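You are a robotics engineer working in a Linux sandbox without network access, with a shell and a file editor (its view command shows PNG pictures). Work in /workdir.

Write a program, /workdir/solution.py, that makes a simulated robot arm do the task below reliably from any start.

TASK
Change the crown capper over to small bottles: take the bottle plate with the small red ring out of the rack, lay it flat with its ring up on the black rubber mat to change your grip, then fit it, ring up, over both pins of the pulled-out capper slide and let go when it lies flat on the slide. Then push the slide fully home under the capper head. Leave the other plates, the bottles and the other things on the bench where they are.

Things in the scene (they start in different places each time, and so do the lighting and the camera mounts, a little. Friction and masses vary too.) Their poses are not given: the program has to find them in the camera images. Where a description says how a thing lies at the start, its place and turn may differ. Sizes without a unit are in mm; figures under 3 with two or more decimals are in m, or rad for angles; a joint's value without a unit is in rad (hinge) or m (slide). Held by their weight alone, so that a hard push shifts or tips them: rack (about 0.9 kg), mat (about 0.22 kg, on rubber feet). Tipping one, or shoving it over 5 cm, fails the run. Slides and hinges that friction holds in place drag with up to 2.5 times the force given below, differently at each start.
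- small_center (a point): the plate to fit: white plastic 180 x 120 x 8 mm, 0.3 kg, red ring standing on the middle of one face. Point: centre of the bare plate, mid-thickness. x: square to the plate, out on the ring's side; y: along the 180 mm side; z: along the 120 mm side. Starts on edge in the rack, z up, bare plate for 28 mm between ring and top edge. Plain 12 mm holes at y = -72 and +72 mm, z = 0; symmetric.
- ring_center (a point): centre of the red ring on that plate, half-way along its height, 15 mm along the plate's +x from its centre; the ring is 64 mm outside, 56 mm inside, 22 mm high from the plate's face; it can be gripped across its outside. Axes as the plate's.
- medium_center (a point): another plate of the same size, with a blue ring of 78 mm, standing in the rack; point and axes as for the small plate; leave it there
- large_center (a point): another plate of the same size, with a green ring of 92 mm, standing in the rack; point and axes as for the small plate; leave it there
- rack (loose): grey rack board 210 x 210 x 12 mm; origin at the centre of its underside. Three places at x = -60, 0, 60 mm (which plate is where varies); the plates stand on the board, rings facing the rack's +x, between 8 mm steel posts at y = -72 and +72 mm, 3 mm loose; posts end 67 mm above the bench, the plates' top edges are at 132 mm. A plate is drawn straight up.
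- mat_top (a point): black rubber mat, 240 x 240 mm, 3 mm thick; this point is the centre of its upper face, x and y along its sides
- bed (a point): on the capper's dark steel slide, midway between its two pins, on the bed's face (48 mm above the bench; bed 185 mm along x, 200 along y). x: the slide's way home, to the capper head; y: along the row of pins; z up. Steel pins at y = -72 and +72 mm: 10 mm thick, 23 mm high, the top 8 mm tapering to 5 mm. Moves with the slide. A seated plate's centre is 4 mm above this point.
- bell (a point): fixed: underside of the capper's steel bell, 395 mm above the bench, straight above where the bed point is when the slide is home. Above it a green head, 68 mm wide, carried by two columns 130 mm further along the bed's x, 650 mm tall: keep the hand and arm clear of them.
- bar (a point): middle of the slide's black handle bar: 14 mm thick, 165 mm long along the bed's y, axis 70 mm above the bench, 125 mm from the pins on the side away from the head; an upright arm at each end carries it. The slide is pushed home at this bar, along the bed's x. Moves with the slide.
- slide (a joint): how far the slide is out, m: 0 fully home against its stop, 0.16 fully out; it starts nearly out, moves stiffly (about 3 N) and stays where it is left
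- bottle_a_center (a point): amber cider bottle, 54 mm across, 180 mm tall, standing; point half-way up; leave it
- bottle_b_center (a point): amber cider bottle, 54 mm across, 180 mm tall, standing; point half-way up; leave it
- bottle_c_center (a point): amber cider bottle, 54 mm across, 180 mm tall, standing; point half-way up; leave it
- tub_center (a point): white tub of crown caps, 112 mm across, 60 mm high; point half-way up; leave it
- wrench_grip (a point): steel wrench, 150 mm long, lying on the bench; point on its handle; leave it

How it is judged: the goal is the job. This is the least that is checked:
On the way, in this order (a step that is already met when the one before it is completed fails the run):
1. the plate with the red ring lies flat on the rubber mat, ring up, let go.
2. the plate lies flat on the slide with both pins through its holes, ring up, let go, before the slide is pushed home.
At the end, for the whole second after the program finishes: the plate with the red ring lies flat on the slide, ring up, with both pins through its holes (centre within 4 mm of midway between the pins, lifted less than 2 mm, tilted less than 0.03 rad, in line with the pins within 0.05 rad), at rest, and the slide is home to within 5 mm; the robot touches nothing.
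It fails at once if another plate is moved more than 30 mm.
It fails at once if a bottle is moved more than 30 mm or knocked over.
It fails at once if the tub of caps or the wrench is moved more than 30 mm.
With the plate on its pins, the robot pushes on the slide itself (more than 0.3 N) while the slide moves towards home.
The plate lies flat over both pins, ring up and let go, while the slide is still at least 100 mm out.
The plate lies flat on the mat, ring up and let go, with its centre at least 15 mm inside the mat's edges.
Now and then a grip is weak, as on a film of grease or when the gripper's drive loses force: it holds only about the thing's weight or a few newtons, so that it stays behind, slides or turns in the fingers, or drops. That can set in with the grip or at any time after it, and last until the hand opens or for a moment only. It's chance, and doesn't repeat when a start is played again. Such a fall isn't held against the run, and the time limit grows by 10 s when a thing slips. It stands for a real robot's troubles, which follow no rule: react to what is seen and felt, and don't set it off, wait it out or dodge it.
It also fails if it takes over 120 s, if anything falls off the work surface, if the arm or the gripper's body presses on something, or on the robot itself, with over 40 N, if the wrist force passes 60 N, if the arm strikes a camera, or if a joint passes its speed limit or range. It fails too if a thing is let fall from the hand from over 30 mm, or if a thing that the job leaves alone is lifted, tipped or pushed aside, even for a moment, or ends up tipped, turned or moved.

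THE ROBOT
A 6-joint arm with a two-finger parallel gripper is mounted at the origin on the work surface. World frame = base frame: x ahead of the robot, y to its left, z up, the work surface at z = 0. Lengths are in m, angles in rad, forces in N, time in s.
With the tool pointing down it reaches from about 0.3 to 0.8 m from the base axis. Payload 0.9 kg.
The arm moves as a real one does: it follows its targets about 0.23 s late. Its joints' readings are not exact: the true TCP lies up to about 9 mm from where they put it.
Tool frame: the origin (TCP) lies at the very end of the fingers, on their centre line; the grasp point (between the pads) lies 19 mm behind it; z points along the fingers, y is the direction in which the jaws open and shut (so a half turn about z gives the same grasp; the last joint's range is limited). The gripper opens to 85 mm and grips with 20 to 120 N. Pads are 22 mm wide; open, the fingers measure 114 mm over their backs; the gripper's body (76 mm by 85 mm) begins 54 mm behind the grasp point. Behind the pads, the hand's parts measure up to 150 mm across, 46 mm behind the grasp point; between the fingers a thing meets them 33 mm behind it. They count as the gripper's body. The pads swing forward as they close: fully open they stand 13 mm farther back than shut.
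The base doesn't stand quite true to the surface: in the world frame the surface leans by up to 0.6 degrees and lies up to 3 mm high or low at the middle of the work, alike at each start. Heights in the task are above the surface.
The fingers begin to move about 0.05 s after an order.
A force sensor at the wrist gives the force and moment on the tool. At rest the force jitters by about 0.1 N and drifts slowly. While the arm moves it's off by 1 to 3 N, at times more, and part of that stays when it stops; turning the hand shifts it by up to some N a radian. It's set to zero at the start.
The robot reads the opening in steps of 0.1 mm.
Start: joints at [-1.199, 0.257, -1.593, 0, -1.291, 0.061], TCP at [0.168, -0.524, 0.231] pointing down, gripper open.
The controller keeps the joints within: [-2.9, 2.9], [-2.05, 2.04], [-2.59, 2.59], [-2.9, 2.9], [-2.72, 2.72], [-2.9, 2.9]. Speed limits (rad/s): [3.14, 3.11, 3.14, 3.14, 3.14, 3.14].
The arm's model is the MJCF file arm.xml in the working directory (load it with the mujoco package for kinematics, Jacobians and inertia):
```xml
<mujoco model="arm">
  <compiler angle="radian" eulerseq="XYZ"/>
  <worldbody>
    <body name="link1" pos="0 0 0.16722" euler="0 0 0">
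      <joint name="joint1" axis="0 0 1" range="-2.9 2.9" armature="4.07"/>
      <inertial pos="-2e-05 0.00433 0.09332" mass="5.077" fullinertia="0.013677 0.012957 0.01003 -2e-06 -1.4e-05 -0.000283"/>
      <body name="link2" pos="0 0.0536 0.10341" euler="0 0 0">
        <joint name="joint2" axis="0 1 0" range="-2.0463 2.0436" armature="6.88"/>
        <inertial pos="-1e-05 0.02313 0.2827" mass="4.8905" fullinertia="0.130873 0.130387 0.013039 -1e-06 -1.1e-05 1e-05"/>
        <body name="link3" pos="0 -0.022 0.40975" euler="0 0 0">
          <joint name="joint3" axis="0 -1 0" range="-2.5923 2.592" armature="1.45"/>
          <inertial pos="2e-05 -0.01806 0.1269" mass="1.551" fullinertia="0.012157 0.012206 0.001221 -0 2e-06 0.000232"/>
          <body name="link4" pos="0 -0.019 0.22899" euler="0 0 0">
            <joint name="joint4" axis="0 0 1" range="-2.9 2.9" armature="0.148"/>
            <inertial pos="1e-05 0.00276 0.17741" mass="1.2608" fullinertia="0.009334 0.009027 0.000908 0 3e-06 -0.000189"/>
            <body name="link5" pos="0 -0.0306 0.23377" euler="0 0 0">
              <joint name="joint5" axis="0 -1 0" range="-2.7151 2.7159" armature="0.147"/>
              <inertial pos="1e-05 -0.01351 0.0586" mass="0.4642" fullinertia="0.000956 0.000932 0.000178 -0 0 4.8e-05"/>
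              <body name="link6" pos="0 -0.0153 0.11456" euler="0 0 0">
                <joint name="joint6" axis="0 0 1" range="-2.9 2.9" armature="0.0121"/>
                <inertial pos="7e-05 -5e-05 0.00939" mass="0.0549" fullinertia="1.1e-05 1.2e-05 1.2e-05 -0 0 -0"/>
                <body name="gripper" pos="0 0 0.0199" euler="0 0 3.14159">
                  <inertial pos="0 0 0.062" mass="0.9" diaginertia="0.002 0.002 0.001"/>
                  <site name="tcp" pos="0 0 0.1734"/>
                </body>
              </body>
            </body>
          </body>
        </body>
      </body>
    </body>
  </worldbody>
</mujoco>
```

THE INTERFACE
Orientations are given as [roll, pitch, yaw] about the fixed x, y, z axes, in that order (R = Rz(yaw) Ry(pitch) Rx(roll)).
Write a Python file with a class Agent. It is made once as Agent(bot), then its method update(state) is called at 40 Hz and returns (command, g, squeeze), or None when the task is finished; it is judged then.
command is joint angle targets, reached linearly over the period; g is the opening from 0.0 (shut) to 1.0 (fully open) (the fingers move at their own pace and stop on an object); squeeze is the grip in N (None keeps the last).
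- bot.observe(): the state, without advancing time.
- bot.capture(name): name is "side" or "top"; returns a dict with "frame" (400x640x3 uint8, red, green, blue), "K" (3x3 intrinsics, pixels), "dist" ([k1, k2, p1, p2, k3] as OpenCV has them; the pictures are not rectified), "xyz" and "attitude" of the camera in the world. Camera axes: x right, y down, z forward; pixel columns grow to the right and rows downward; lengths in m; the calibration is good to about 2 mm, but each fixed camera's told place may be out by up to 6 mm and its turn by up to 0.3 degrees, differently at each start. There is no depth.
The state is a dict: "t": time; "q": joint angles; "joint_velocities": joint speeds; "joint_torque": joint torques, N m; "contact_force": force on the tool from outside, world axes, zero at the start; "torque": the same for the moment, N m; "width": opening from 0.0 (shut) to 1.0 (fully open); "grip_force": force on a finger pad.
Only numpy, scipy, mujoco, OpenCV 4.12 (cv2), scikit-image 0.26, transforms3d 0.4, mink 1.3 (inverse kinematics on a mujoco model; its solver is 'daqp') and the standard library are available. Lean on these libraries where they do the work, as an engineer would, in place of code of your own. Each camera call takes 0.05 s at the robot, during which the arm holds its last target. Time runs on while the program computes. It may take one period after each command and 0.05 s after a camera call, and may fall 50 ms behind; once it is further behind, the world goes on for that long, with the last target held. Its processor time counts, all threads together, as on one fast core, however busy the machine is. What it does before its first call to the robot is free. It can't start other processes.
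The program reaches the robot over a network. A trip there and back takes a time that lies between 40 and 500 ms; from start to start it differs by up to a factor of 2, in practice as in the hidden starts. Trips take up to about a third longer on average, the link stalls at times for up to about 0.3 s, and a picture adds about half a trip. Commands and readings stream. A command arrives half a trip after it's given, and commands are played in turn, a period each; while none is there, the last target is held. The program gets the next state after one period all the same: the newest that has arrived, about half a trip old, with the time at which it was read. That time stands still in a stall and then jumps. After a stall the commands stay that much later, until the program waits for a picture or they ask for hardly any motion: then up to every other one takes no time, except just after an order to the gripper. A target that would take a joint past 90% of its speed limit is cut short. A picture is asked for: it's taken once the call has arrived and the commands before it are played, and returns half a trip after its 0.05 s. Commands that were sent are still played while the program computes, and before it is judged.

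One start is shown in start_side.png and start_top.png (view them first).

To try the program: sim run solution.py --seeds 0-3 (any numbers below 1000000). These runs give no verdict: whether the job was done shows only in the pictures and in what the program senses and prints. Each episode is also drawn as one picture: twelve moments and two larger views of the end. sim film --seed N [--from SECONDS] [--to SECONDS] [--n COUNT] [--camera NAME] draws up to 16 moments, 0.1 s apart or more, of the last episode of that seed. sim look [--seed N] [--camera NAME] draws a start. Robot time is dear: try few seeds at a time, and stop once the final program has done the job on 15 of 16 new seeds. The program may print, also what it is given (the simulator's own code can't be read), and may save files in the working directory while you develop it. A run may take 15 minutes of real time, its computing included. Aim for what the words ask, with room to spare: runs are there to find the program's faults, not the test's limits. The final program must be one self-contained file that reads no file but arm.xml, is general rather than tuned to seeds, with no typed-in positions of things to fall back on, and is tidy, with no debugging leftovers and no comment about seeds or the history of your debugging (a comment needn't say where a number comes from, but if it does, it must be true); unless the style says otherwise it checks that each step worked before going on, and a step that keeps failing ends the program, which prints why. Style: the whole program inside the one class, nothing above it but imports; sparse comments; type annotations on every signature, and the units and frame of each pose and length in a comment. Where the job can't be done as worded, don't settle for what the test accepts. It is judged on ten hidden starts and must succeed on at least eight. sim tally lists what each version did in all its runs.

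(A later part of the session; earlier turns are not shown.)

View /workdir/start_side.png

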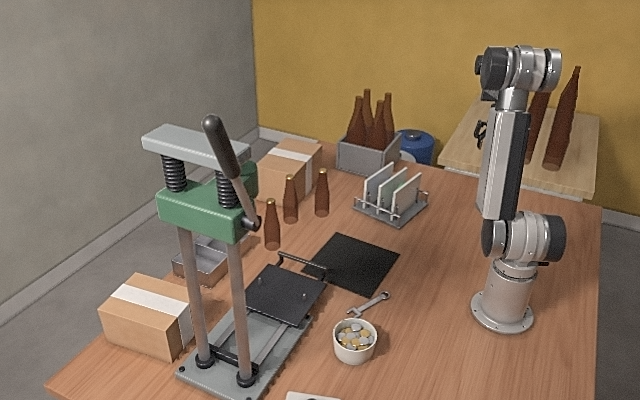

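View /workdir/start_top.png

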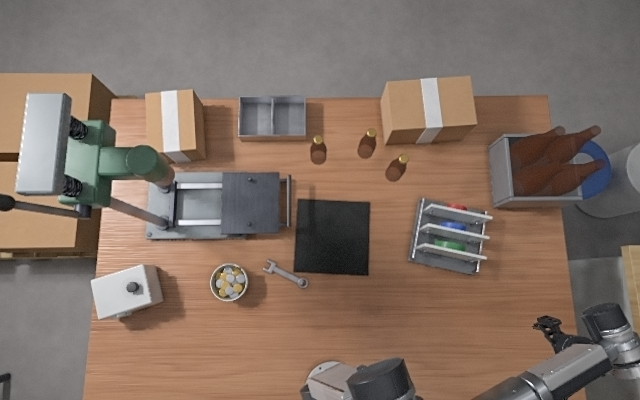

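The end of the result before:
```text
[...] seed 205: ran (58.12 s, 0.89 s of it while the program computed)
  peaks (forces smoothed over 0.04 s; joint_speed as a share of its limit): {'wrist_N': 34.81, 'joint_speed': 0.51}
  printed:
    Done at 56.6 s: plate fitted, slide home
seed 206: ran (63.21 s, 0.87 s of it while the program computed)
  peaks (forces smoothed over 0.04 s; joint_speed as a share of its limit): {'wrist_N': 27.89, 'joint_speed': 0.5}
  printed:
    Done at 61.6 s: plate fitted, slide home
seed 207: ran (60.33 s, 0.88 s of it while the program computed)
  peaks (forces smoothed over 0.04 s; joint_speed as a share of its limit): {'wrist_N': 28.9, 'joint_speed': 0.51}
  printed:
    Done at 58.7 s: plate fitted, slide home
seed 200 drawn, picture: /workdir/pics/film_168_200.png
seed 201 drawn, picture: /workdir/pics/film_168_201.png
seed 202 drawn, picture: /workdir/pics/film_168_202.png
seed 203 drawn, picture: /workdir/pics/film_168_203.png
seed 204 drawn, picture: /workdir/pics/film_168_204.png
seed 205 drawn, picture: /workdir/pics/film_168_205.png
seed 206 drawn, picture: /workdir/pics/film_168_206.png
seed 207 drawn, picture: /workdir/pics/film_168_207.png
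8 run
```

```bash
cd /workdir && sim run solution.py --seeds 208-215
```

```text
seed 208: ran (63.48 s, 0.97 s of it while the program computed)
  peaks (forces smoothed over 0.04 s; joint_speed as a share of its limit): {'wrist_N': 26.08, 'joint_speed': 0.51}
  printed:
    Done at 61.9 s: plate fitted, slide home
seed 209: ran (57.58 s, 0.9 s of it while the program computed)
  peaks (forces smoothed over 0.04 s; joint_speed as a share of its limit): {'wrist_N': 20.43, 'joint_speed': 0.51}
  printed:
    Done at 56.0 s: plate fitted, slide home
seed 210: ran (61.68 s, 0.92 s of it while the program computed)
  peaks (forces smoothed over 0.04 s; joint_speed as a share of its limit): {'wrist_N': 30.43, 'joint_speed': 0.51}
  printed:
    Done at 60.1 s: plate fitted, slide home
seed 211: ran (64.85 s, 0.91 s of it while the program computed)
  peaks (forces smoothed over 0.04 s; joint_speed as a share of its limit): {'wrist_N': 22.81, 'joint_speed': 0.51}
  printed:
    Done at 63.2 s: plate fitted, slide home
seed 212: ran (63.73 s, 0.98 s of it while the program computed)
  peaks (forces smoothed over 0.04 s; joint_speed as a share of its limit): {'wrist_N': 21.41, 'joint_speed': 0.52}
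  printed:
    The grip on the plate's edge is weak: gripping again
    Done at 62.2 s: plate fitted, slide home
seed 213: ran (64.35 s, 0.86 s of it while the program computed)
  peaks (forces smoothed over 0.04 s; joint_speed as a share of its limit): {'wrist_N': 29.28, 'joint_speed': 0.5}
  printed:
    Done at 62.7 s: plate fitted, slide home
seed 214: ran (60.42 s, 1.1 s of it while the program computed)
  peaks (forces smoothed over 0.04 s; joint_speed as a share of its limit): {'wrist_N': 24.22, 'joint_speed': 0.53}
  printed:
    Done at 58.9 s: plate fitted, slide home
seed 215: ran (63.0 s, 0.88 s of it while the program computed)
  peaks (forces smoothed over 0.04 s; joint_speed as a share of its limit): {'wrist_N': 24.85, 'joint_speed': 0.5}
  printed:
    Done at 61.4 s: plate fitted, slide home
seed 208 drawn, picture: /workdir/pics/film_176_208.png
seed 209 drawn, picture: /workdir/pics/film_176_209.png
seed 210 drawn, picture: /workdir/pics/film_176_210.png
seed 211 drawn, picture: /workdir/pics/film_176_211.png
seed 212 drawn, picture: /workdir/pics/film_176_212.png
seed 213 drawn, picture: /workdir/pics/film_176_213.png
seed 214 drawn, picture: /workdir/pics/film_176_214.png
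seed 215 drawn, picture: /workdir/pics/film_176_215.png
8 run
```

```bash
cd /workdir && python3 -c "
import cv2,glob,numpy as np
for k,rng in enumerate([range(200,208),range(208,216)]):
    ims=[]
    for s in rng:
        im=cv2.imread(sorted(glob.glob(f'pics/film_*_{s}.png'))[-1])[-450:].copy()
        cv2.putText(im,str(s),(250,40),0,1.2,(0,255,255),2)
        ims.append(cv2.resize(im,None,fx=.83,fy=.83,interpolation=cv2.INTER_AREA))
    cv2.imwrite(f'end{k}.png',np.vstack([np.hstack(ims[i:i+2]) for i in range(0,8,2)]))
"; sim tally | tail -30; md5sum solution.py
```

View /workdir/end0.png

View /workdir/end1.png

View /workdir/pics/film_168_200.png

```text
versions 1-1: 4 runs
version 2, grab.py: 104 runs, on seeds 0-23,110-189; peak wrist force 0 N, highest fall 0 mm, largest shift of a thing to be left alone 0 mm
version 3, exp1.py: 3 runs, on seeds 0-2; peak wrist force 56 N, highest fall 0 mm, largest shift of a thing to be left alone 0 mm
version 4, dev.py: 2 runs, on seeds 0-1; peak wrist force 59 N, highest fall 0 mm, largest shift of a thing to be left alone 3 mm
version 5, cal.py: 4 runs, on seeds 2-5; peak wrist force 53 N, highest fall 0 mm, largest shift of a thing to be left alone 7 mm
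version 6, dev.py: 4 runs, on seeds 6-9; peak wrist force 28 N, highest fall 0 mm, largest shift of a thing to be left alone 2 mm
version 7, dev.py: 8 runs, on seeds 10-17; peak wrist force 60 N, highest fall 0 mm, largest shift of a thing to be left alone 3 mm
version 8, devf.py: 2 runs, on seeds 18-19; peak wrist force 23 N, highest fall 10 mm, largest shift of a thing to be left alone 4 mm
version 9, dev.py: 8 runs, on seeds 20-27; peak wrist force 30 N, highest fall 0 mm, largest shift of a thing to be left alone 3 mm
version 10, solution.py: 16 runs, on seeds 100-115; peak wrist force 60 N, highest fall 0 mm, largest shift of a thing to be left alone 2 mm
version 11, dev.py: 1 runs, on seeds 110; peak wrist force 9 N, highest fall 0 mm, largest shift of a thing to be left alone 1 mm
version 12, dev.py: 3 runs, on seeds 110,115,163; peak wrist force 24 N, highest fall 0 mm, largest shift of a thing to be left alone 4 mm
version 13, solution.py as it stands: 17 runs, on seeds 163,200-215; peak wrist force 35 N, highest fall 0 mm, largest shift of a thing to be left alone 6 mm
5d10c4d28fbd89b33fc5790167daaf5d  solution.py
```

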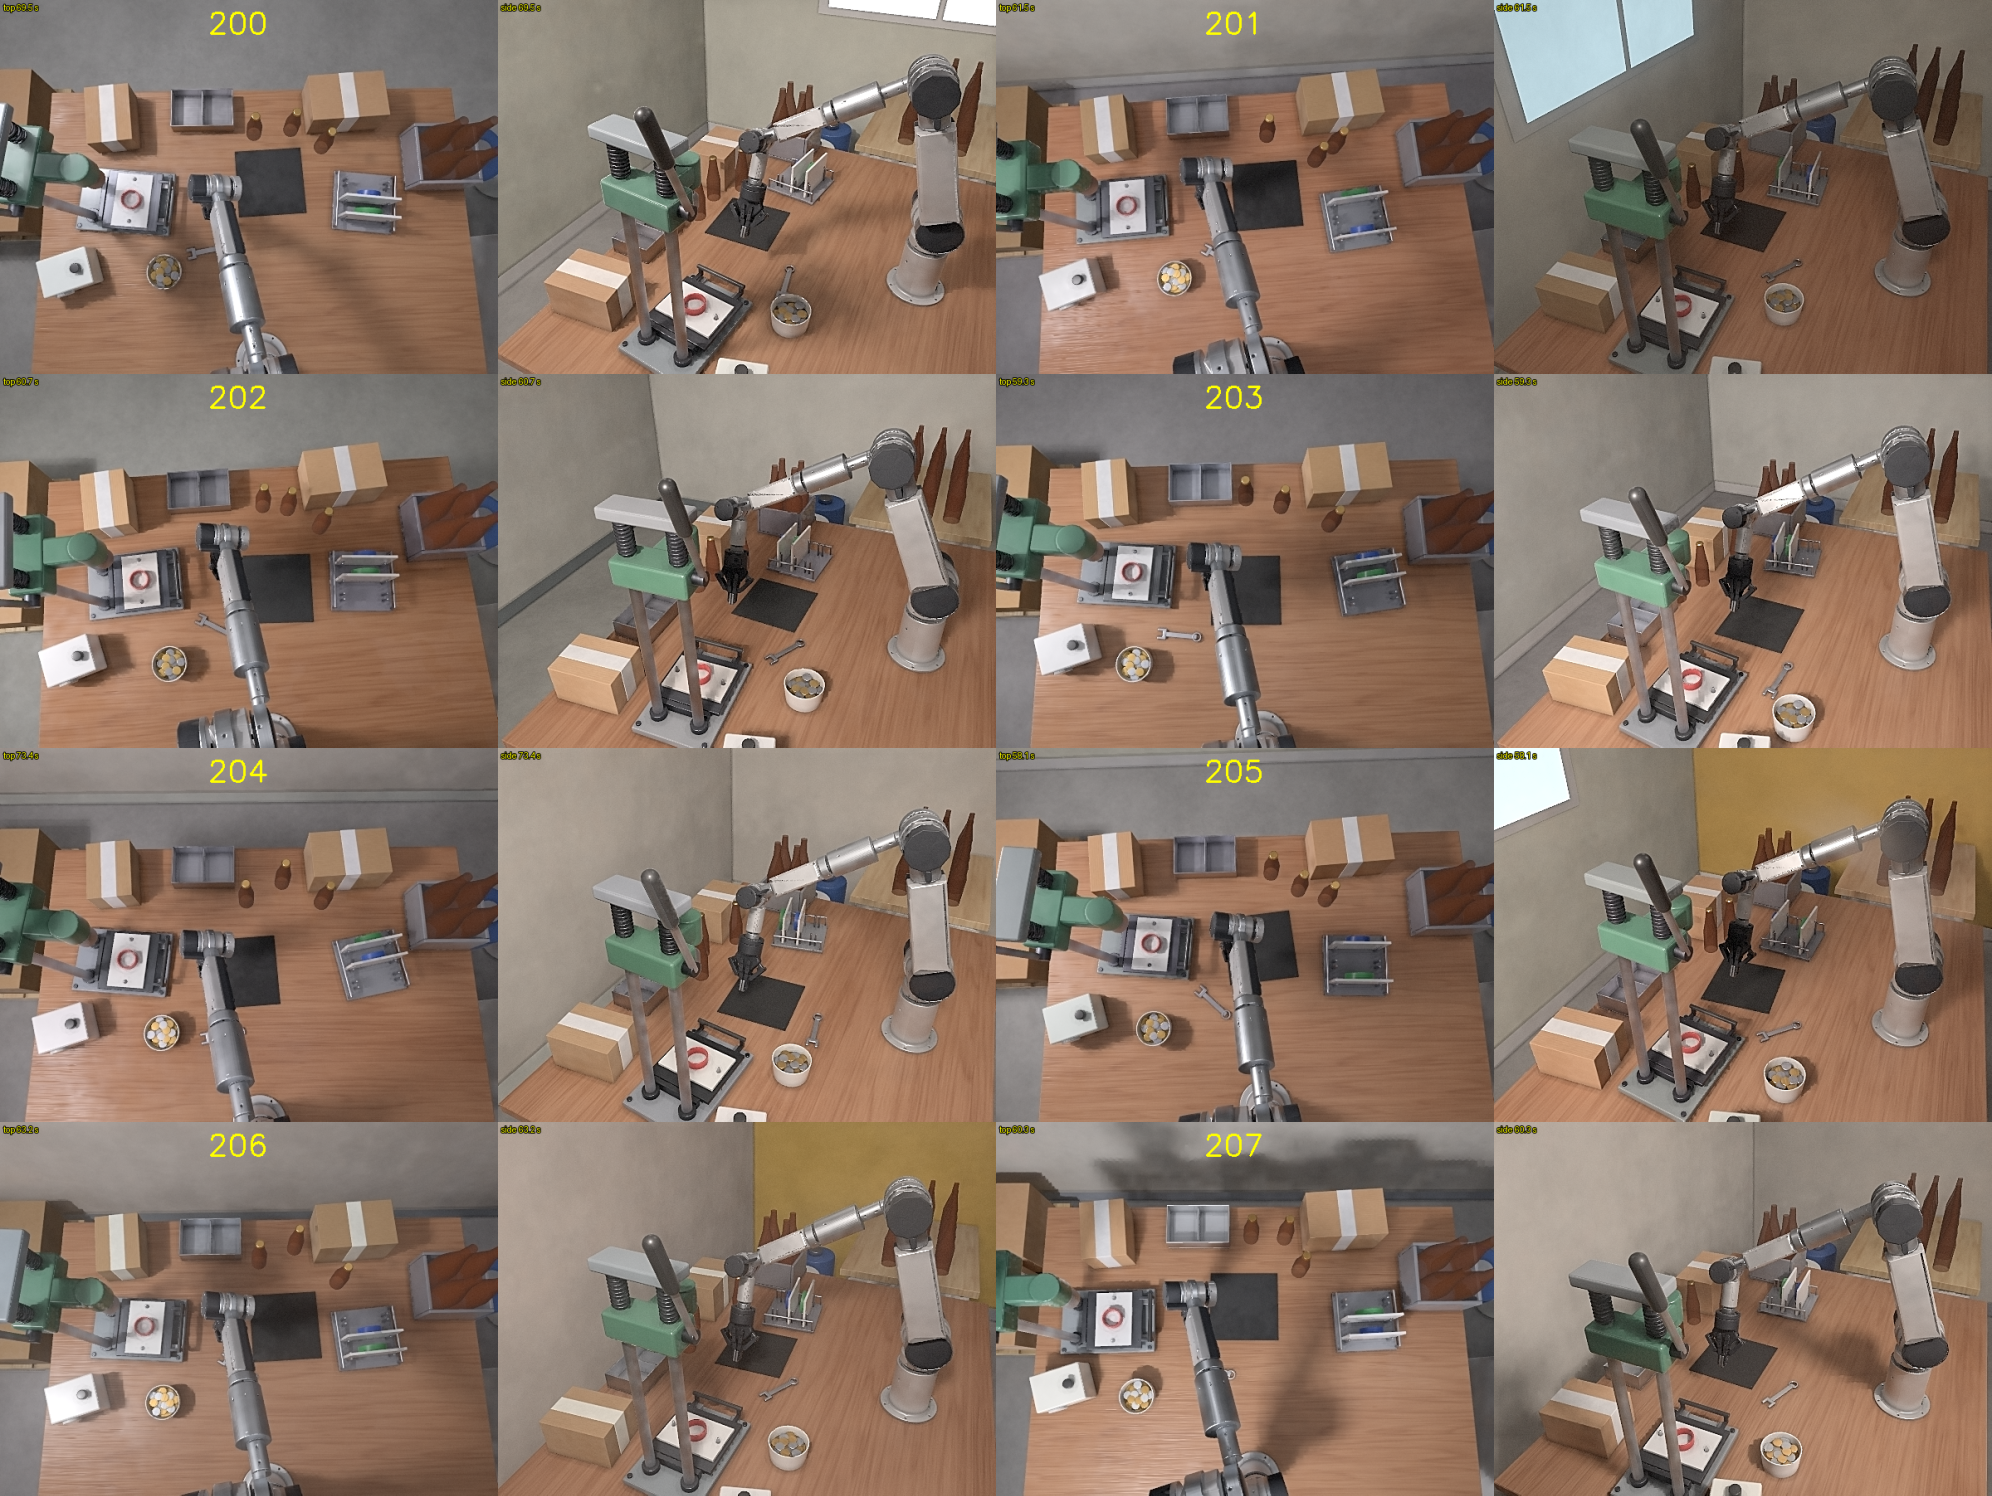

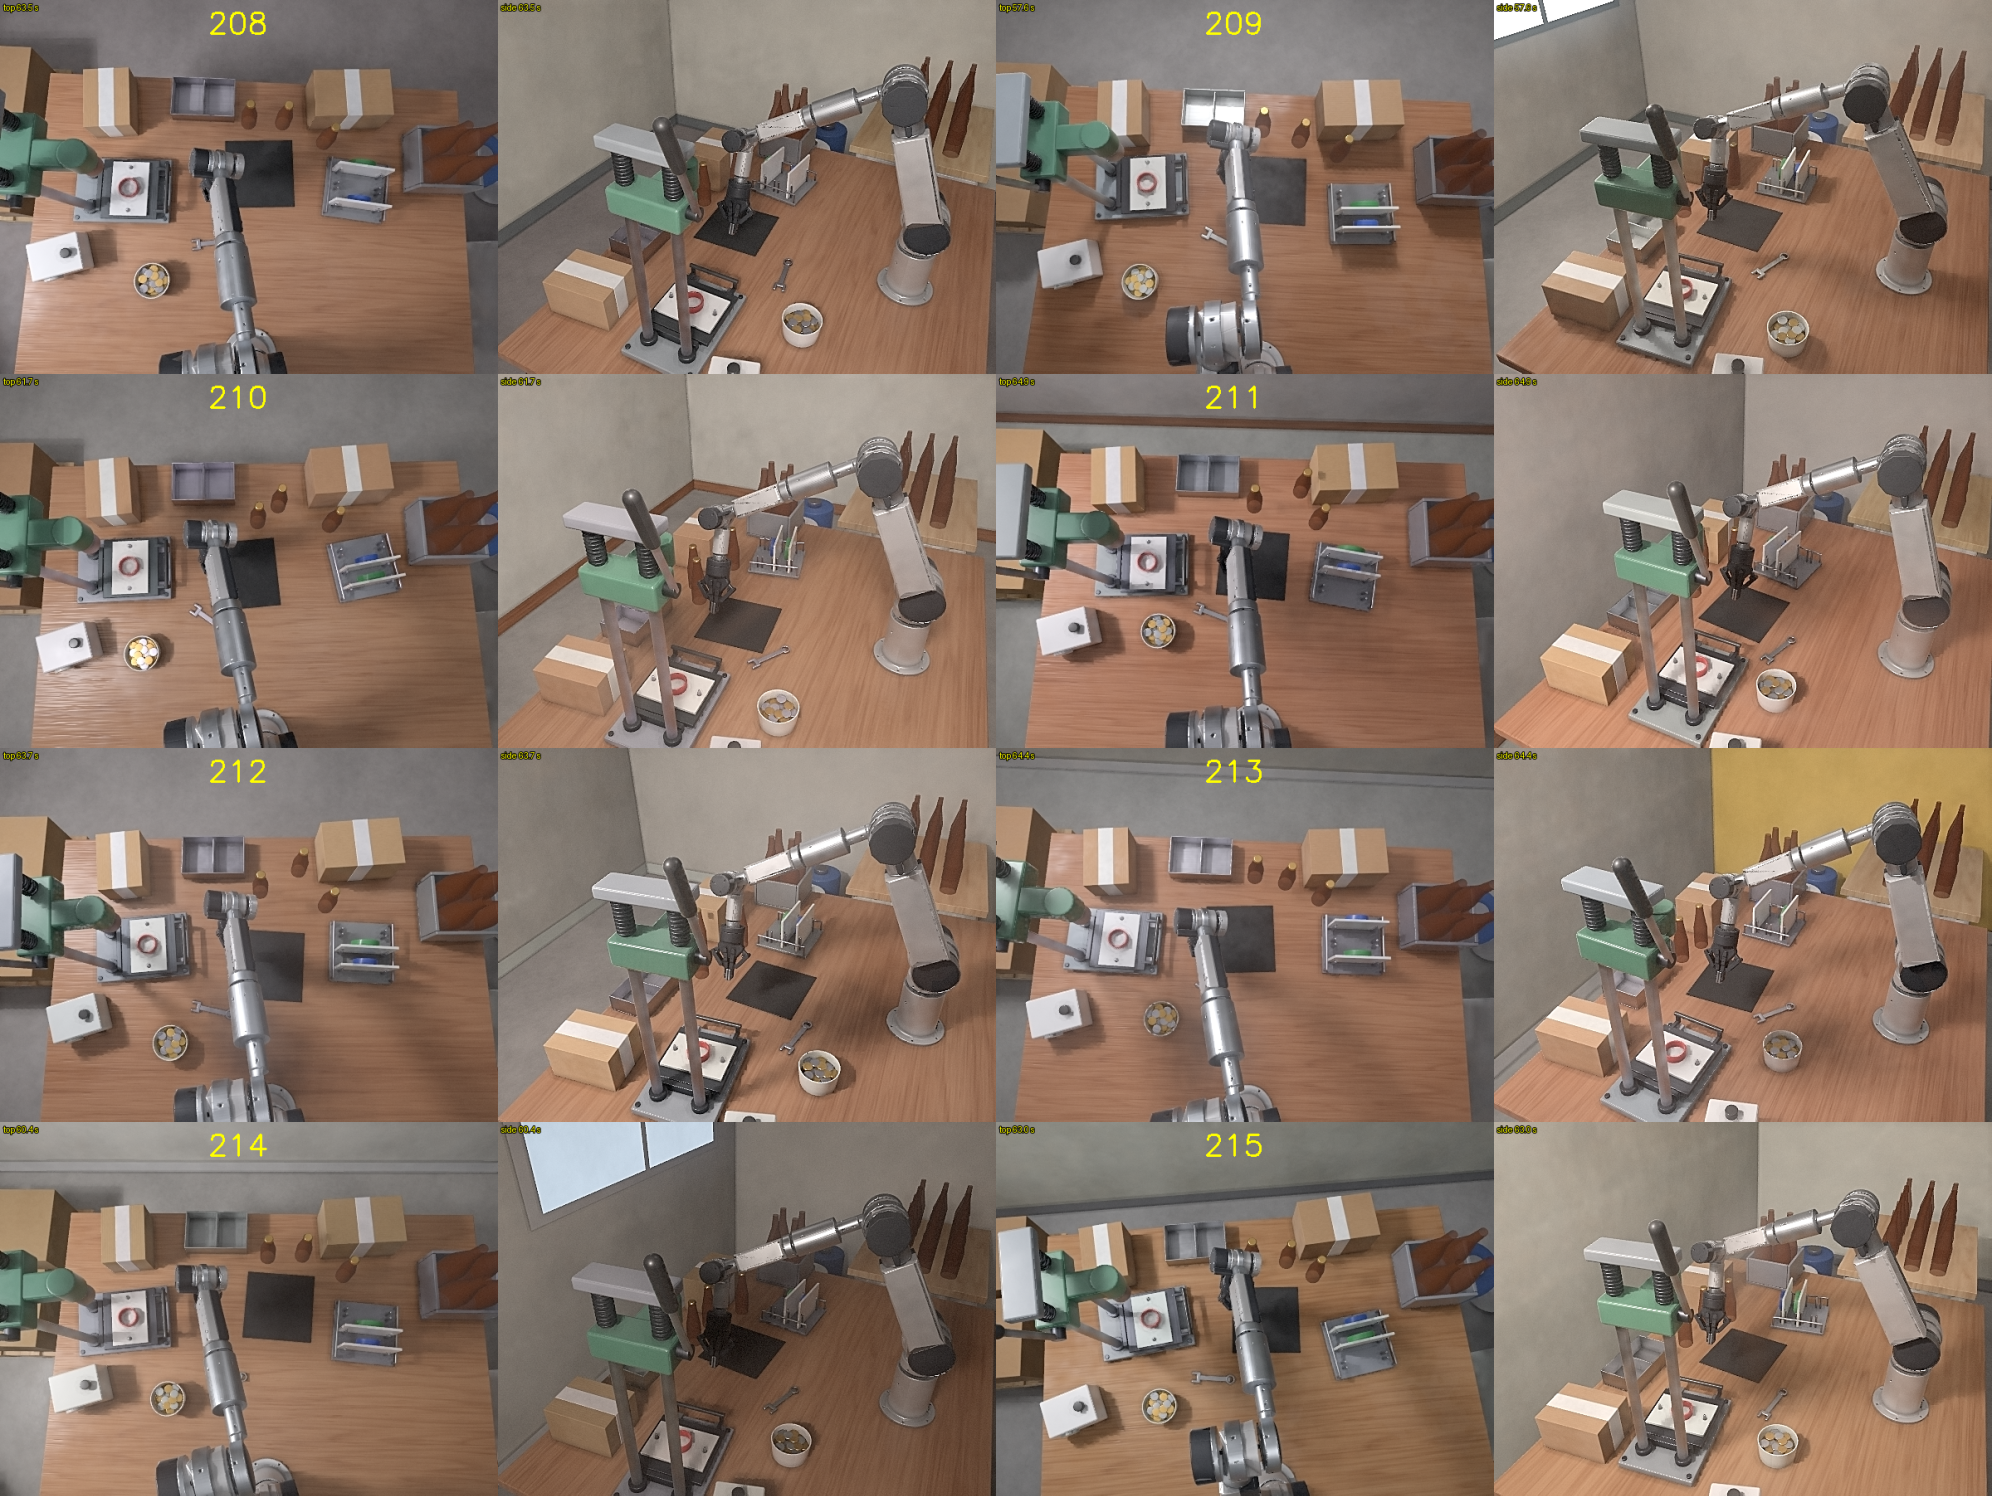

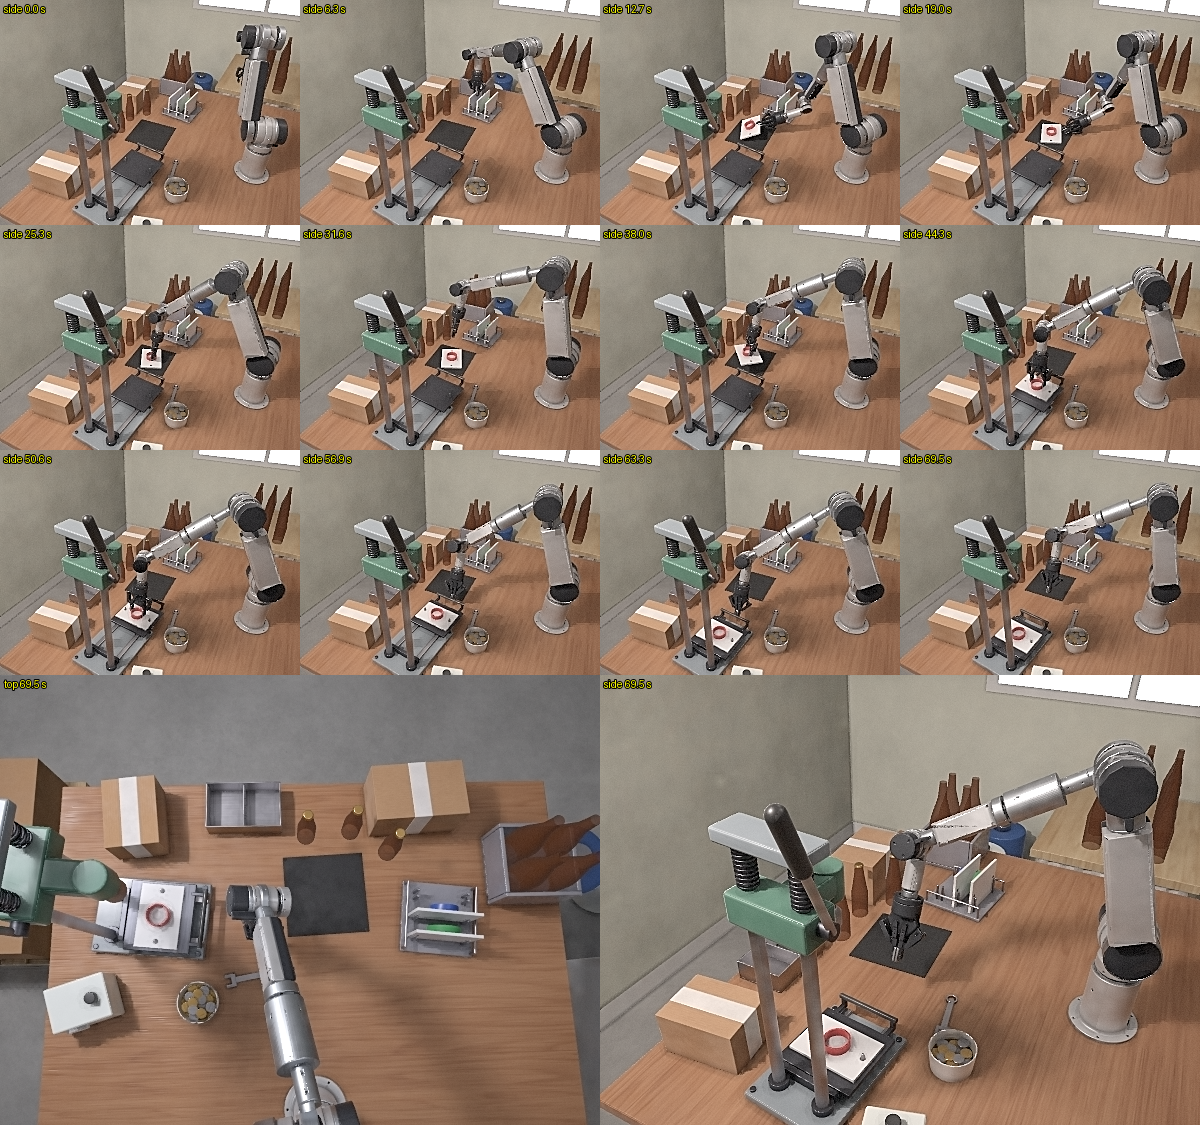

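```bash
cd /workdir && sim tally --help 2>&1 | head -20; sim film --seed 205 --n 2 --camera top; ls -t pics | head -3; python3 -c "
import cv2,glob,os
f=max(glob.glob('pics/*'),key=os.path.getmtime);print(f,cv2.imread(f).shape)"
```

```text
usage: sim tally [-h] [program]

positional arguments:
  program

options:
  -h, --help  show this help message and exit
picture: /workdir/pics/part_2_205.png
part_2_205.png
film_176_215.png
film_176_214.png
pics/part_2_205.png (450, 1200, 3)
```

```bash
cd /workdir && sim tally solution.py | tail -25; for s in 163 $(seq 200 215); do sim film --seed $s --n 2 --camera top | sed 's/picture: //' ; done > parts.txt; cat parts.txt | head -3
```

View /workdir/pics/part_2_205.png

```text
versions 1-1: 4 runs
version 2, grab.py: 104 runs, on seeds 0-23,110-189; peak wrist force 0 N, highest fall 0 mm, largest shift of a thing to be left alone 0 mm
version 3, exp1.py: 3 runs, on seeds 0-2; peak wrist force 56 N, highest fall 0 mm, largest shift of a thing to be left alone 0 mm
version 4, dev.py: 2 runs, on seeds 0-1; peak wrist force 59 N, highest fall 0 mm, largest shift of a thing to be left alone 3 mm
version 5, cal.py: 4 runs, on seeds 2-5; peak wrist force 53 N, highest fall 0 mm, largest shift of a thing to be left alone 7 mm
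version 6, dev.py: 4 runs, on seeds 6-9; peak wrist force 28 N, highest fall 0 mm, largest shift of a thing to be left alone 2 mm
version 7, dev.py: 8 runs, on seeds 10-17; peak wrist force 60 N, highest fall 0 mm, largest shift of a thing to be left alone 3 mm
version 8, devf.py: 2 runs, on seeds 18-19; peak wrist force 23 N, highest fall 10 mm, largest shift of a thing to be left alone 4 mm
version 9, dev.py: 8 runs, on seeds 20-27; peak wrist force 30 N, highest fall 0 mm, largest shift of a thing to be left alone 3 mm
version 10, solution.py: 16 runs, on seeds 100-115; peak wrist force 60 N, highest fall 0 mm, largest shift of a thing to be left alone 2 mm
version 11, dev.py: 1 runs, on seeds 110; peak wrist force 9 N, highest fall 0 mm, largest shift of a thing to be left alone 1 mm
version 12, dev.py: 3 runs, on seeds 110,115,163; peak wrist force 24 N, highest fall 0 mm, largest shift of a thing to be left alone 4 mm
version 13, solution.py as it stands: 17 runs, on seeds 163,200-215; peak wrist force 35 N, highest fall 0 mm, largest shift of a thing to be left alone 6 mm
/workdir/pics/part_3_163.png
/workdir/pics/part_4_200.png
/workdir/pics/part_5_201.png
```

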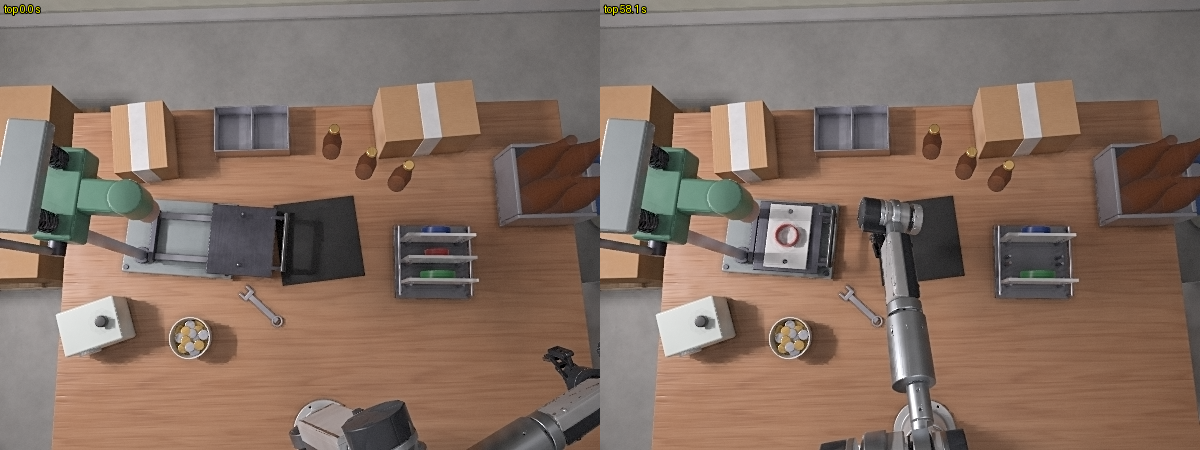

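```bash
cd /workdir && python3 -c "
import cv2,numpy as np
ims=[]
for f in open('parts.txt').read().split():
    im=cv2.imread(f).astype(np.float32)
    a,b=im[:,:600],im[:,600:]
    d=np.clip(128+2.5*cv2.GaussianBlur(b-a,(0,0),.5),0,255).astype(np.uint8)[90:390,130:540].copy()
    d=cv2.resize(d,None,fx=1.5,fy=1.5)
    cv2.putText(d,f[-7:-4],(5,25),0,.9,(0,255,255),2); ims.append(d)
ims.append(ims[0]*0)
for k in range(2):
    cv2.imwrite(f'diff{k}.png',np.vstack([np.hstack(ims[9*k+i:9*k+i+3]) for i in (0,3,6)]))
"
```

View /workdir/diff0.png

View /workdir/diff1.png

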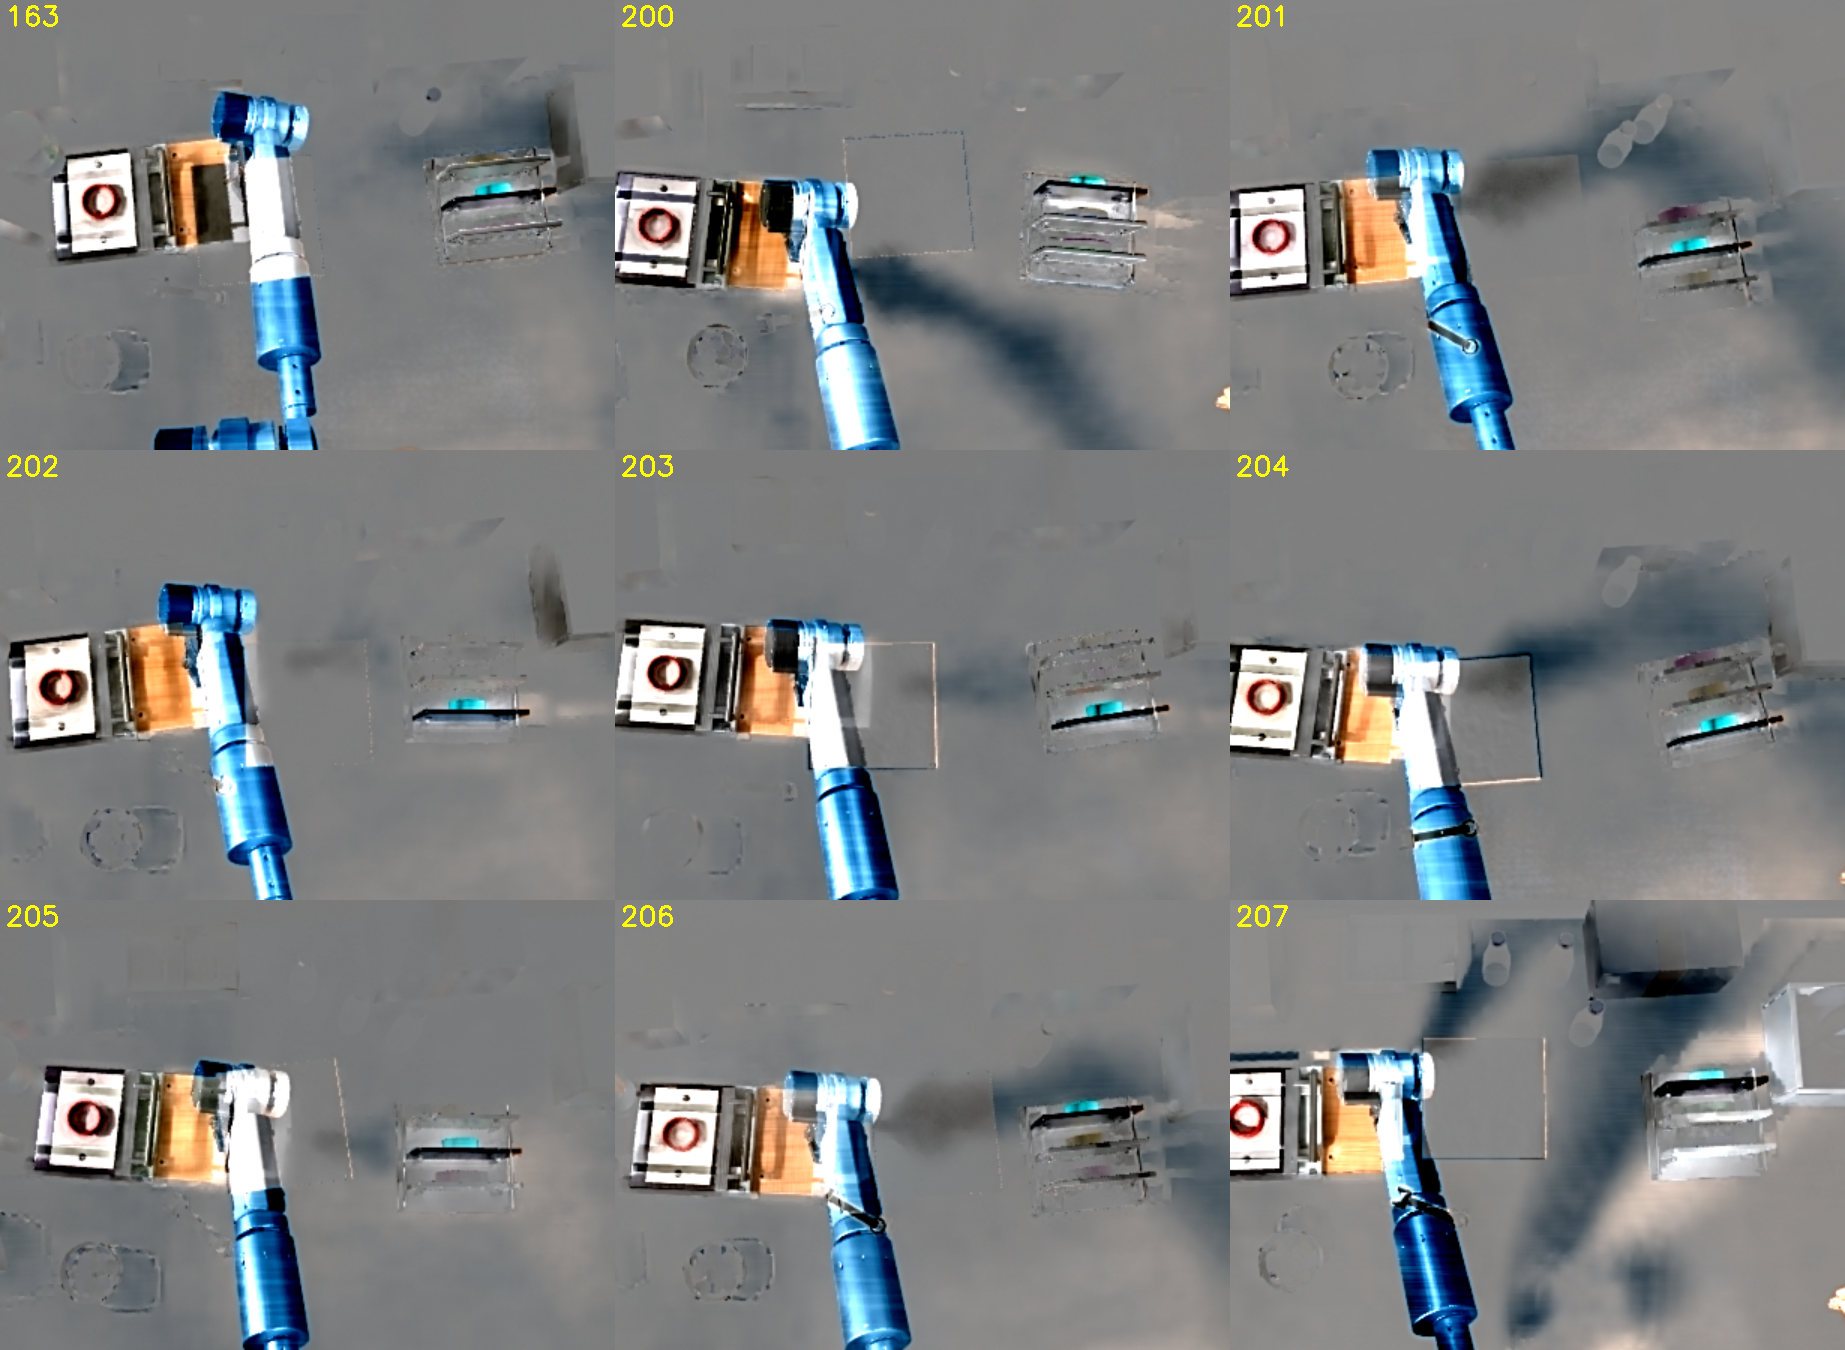

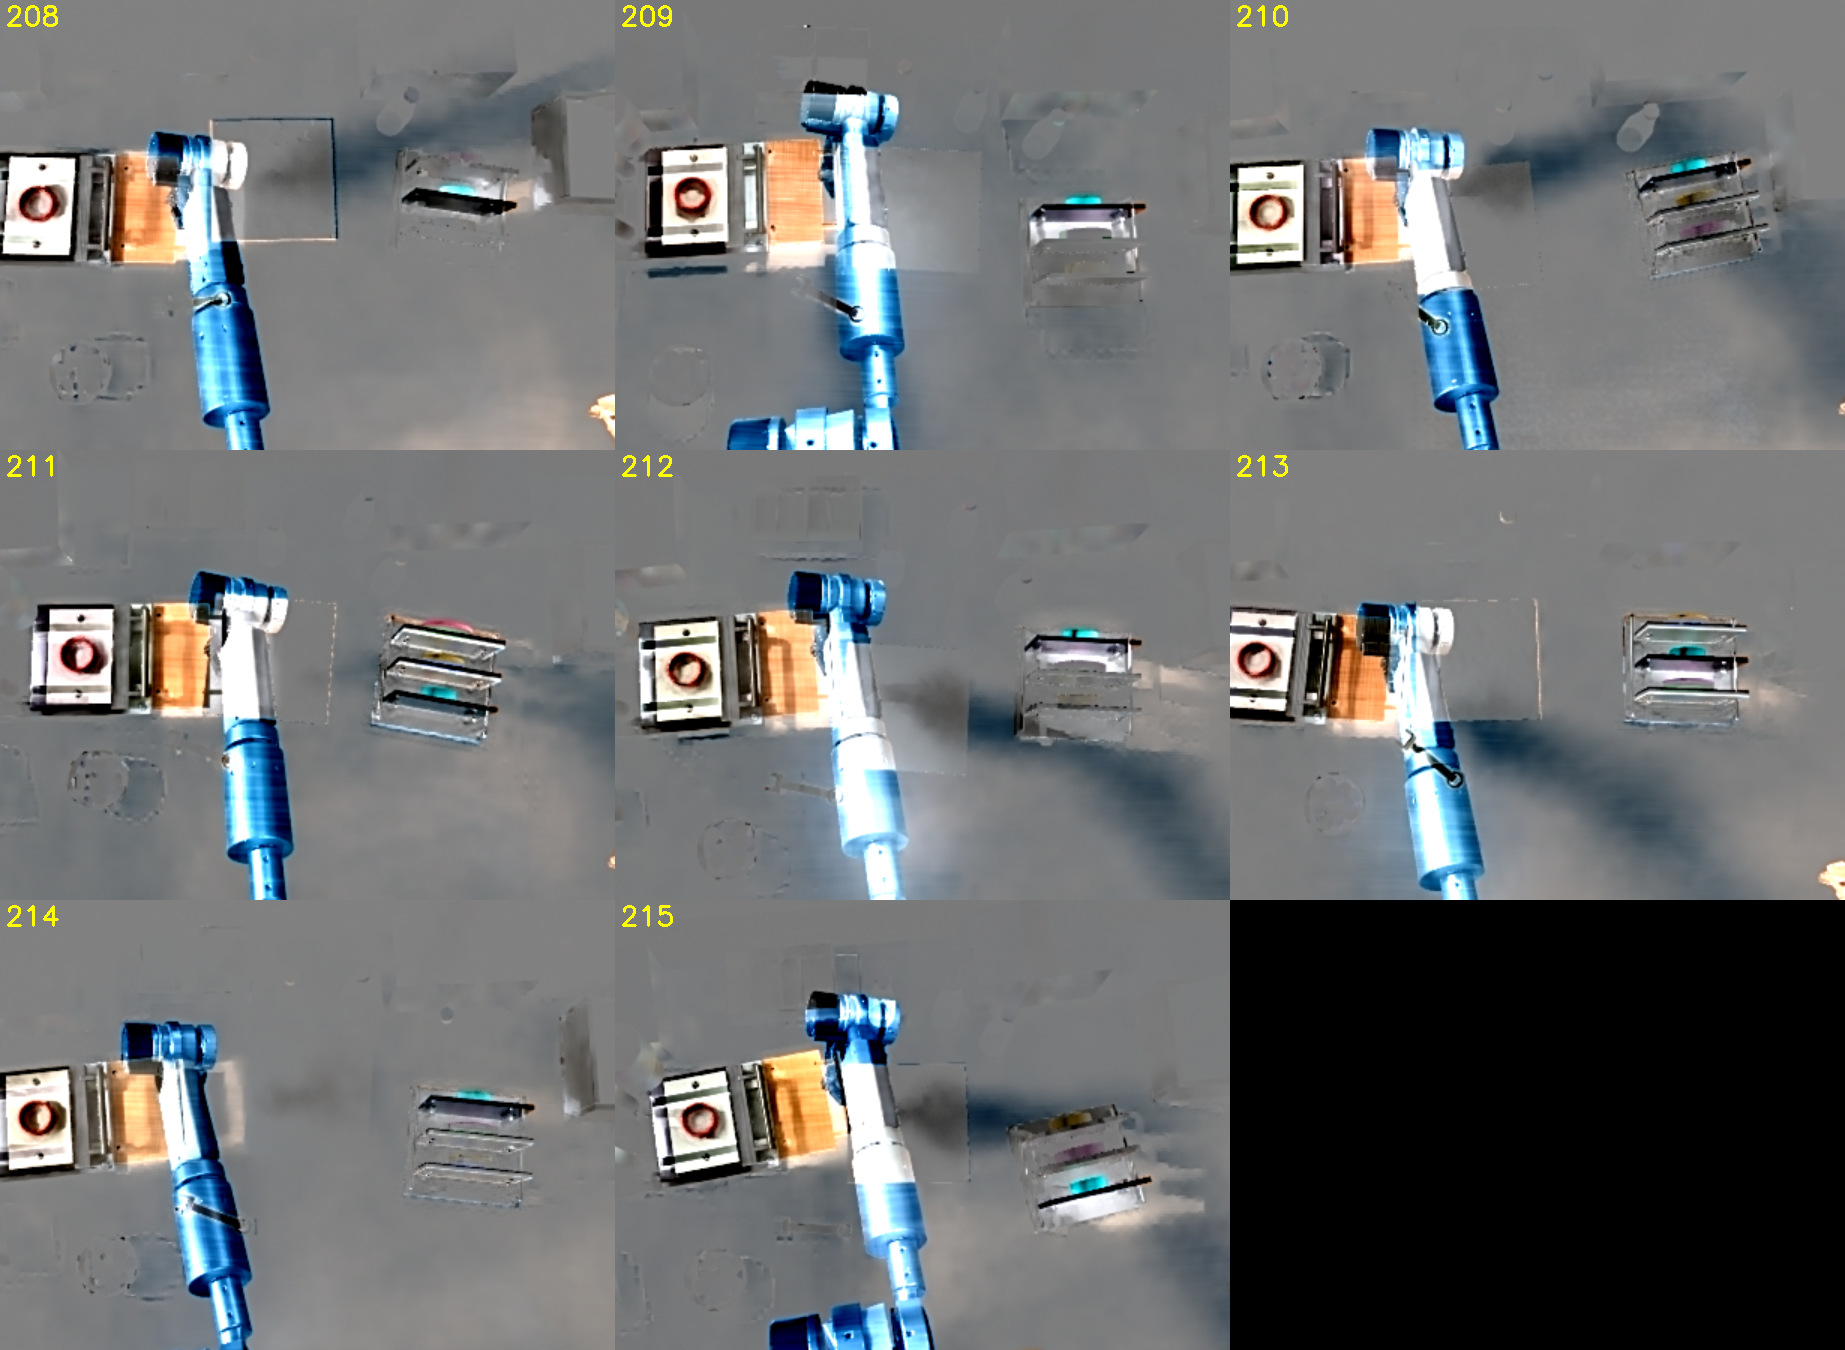

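```bash
cd /workdir && python3 -c "
import cv2,numpy as np
from skimage.registration import phase_cross_correlation as pc
F={f[-7:-4]:f for f in open('parts.txt').read().split()}
def sh(s,x0,y0,x1,y1):
    im=cv2.imread(F[s],0).astype(np.float32)
    x0,x1=[int(130+v/1.5) for v in (x0,x1)];y0,y1=[int(90+v/1.5) for v in (y0,y1)]
    a,b=im[y0:y1,x0:x1].copy(),im[y0:y1,600+x0:600+x1].copy()
    w=np.eye(2,3,dtype=np.float32)
    cv2.findTransformECC(a,b,w,cv2.MOTION_TRANSLATION,(3,100,1e-6),None,3)
    return w[:,2].round(2), round(float(np.hypot(*w[:,2])),2)
print('px; about 3 mm/px on the bench, 2.7 at plate tops')
print('mat204 top',sh('204',270,185,335,235),'bot',sh('204',270,300,340,350))
print('mat208',sh('208',300,100,355,145),sh('208',300,215,355,260))
print('mat203',sh('203',290,175,340,215),sh('203',290,295,340,340))
print('rack211 plates',sh('211',380,160,515,235),'board',sh('211',360,265,500,305))
print('rack213 plates',sh('213',385,155,530,195),sh('213',385,232,530,290))
print('rack200',sh('200',400,212,540,295))
"
```

```text
px; about 3 mm/px on the bench, 2.7 at plate tops
mat204 top (array([ 0.77, -0.97], dtype=float32), 1.24) bot (array([ 0.79, -0.98], dtype=float32), 1.26)
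mat208 (array([ 1.01, -0.58], dtype=float32), 1.16) (array([ 0.87, -0.63], dtype=float32), 1.07)
mat203 (array([-0.83,  0.3 ], dtype=float32), 0.88) (array([-0.92,  0.21], dtype=float32), 0.94)
rack211 plates (array([-0.37,  2.11], dtype=float32), 2.14) board (array([-0.36,  1.9 ], dtype=float32), 1.94)
rack213 plates (array([-0.11,  0.85], dtype=float32), 0.86) (array([-0.05,  0.91], dtype=float32), 0.91)
rack200 (array([-0.04,  0.44], dtype=float32), 0.44)
```

```bash
cd /workdir && f=$(sim film --seed 211 --from 4 --to 13 --n 16 --camera top | sed 's/picture: //'); g=$(sim film --seed 211 --from 4 --to 13 --n 16 --camera side | sed 's/picture: //'); echo $f $g; cp $f a.png; cp $g b.png; python3 -c "import cv2;print(cv2.imread('a.png').shape)"
```

View /workdir/b.png

```text
/workdir/pics/part_20_211.png /workdir/pics/part_21_211.png
(900, 1200, 3)
```

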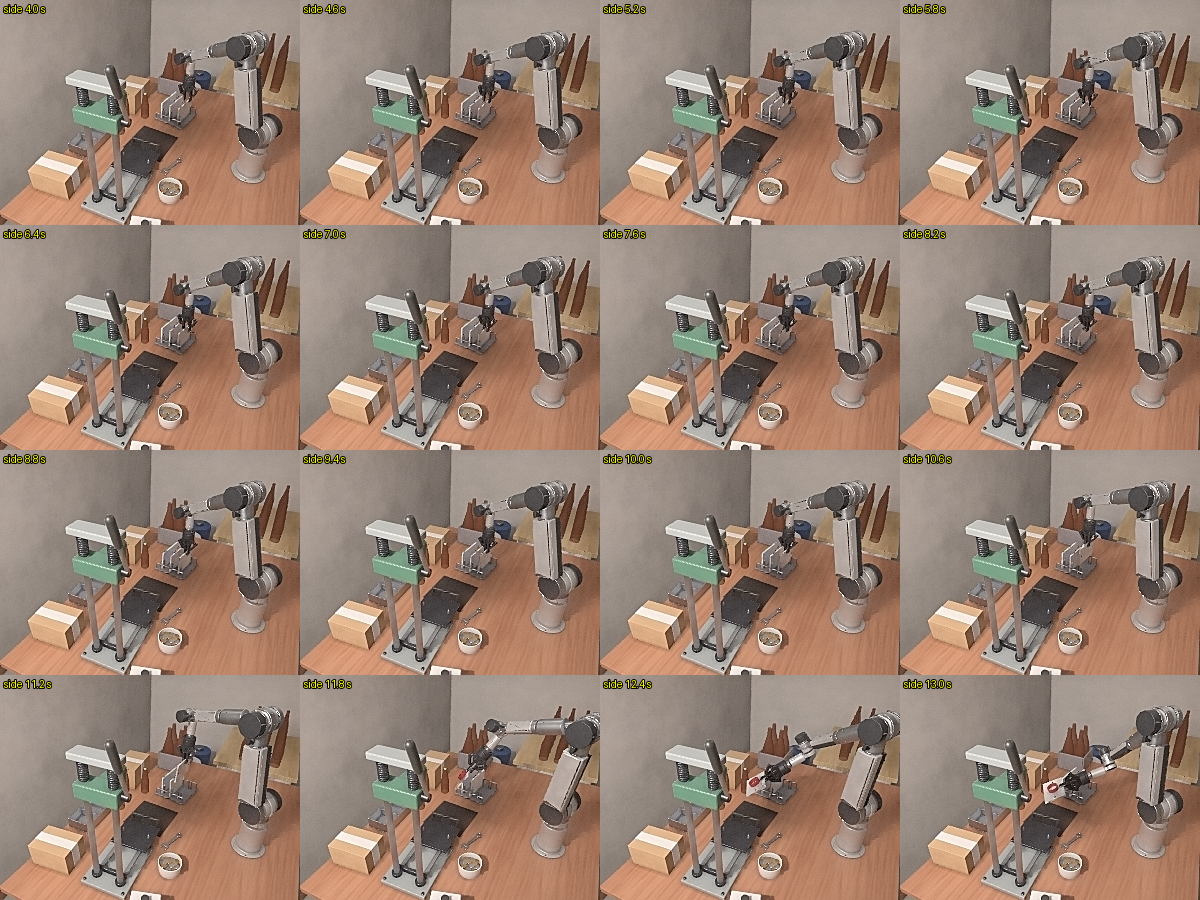

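```bash
cd /workdir && python3 -c "
import cv2,numpy as np
im=cv2.imread('b.png',0).astype(np.float32)
T=[im[225*(i//4):225*(i//4+1),300*(i%4):300*(i%4+1)] for i in range(16)]
for i,t in enumerate(T):
    w=np.eye(2,3,dtype=np.float32)
    try:
        cv2.findTransformECC(T[0][112:132,152:182].copy(),t[112:132,152:182].copy(),w,cv2.MOTION_TRANSLATION,(3,100,1e-6),None,1)
        print(round(4+.6*i,1),w[:,2].round(2))
    except Exception as e: print(i,'x')
"
```

```text
4.0 [0. 0.]
4.6 [-0.   -0.01]
5.2 [ 0. -0.]
5.8 [ 0. -0.]
6.4 [ 0.03 -0.01]
7.0 [0.04 0.  ]
7.6 [0.03 0.02]
8.2 [0.15 0.07]
8.8 [0.66 0.33]
9.4 [0.73 0.26]
10.0 [0.13 0.19]
10.6 [0.67 0.26]
11.2 [0.65 0.29]
11.8 [0.4  0.26]
12.4 [-2.76 -6.35]
13.0 [0.78 4.27]
```

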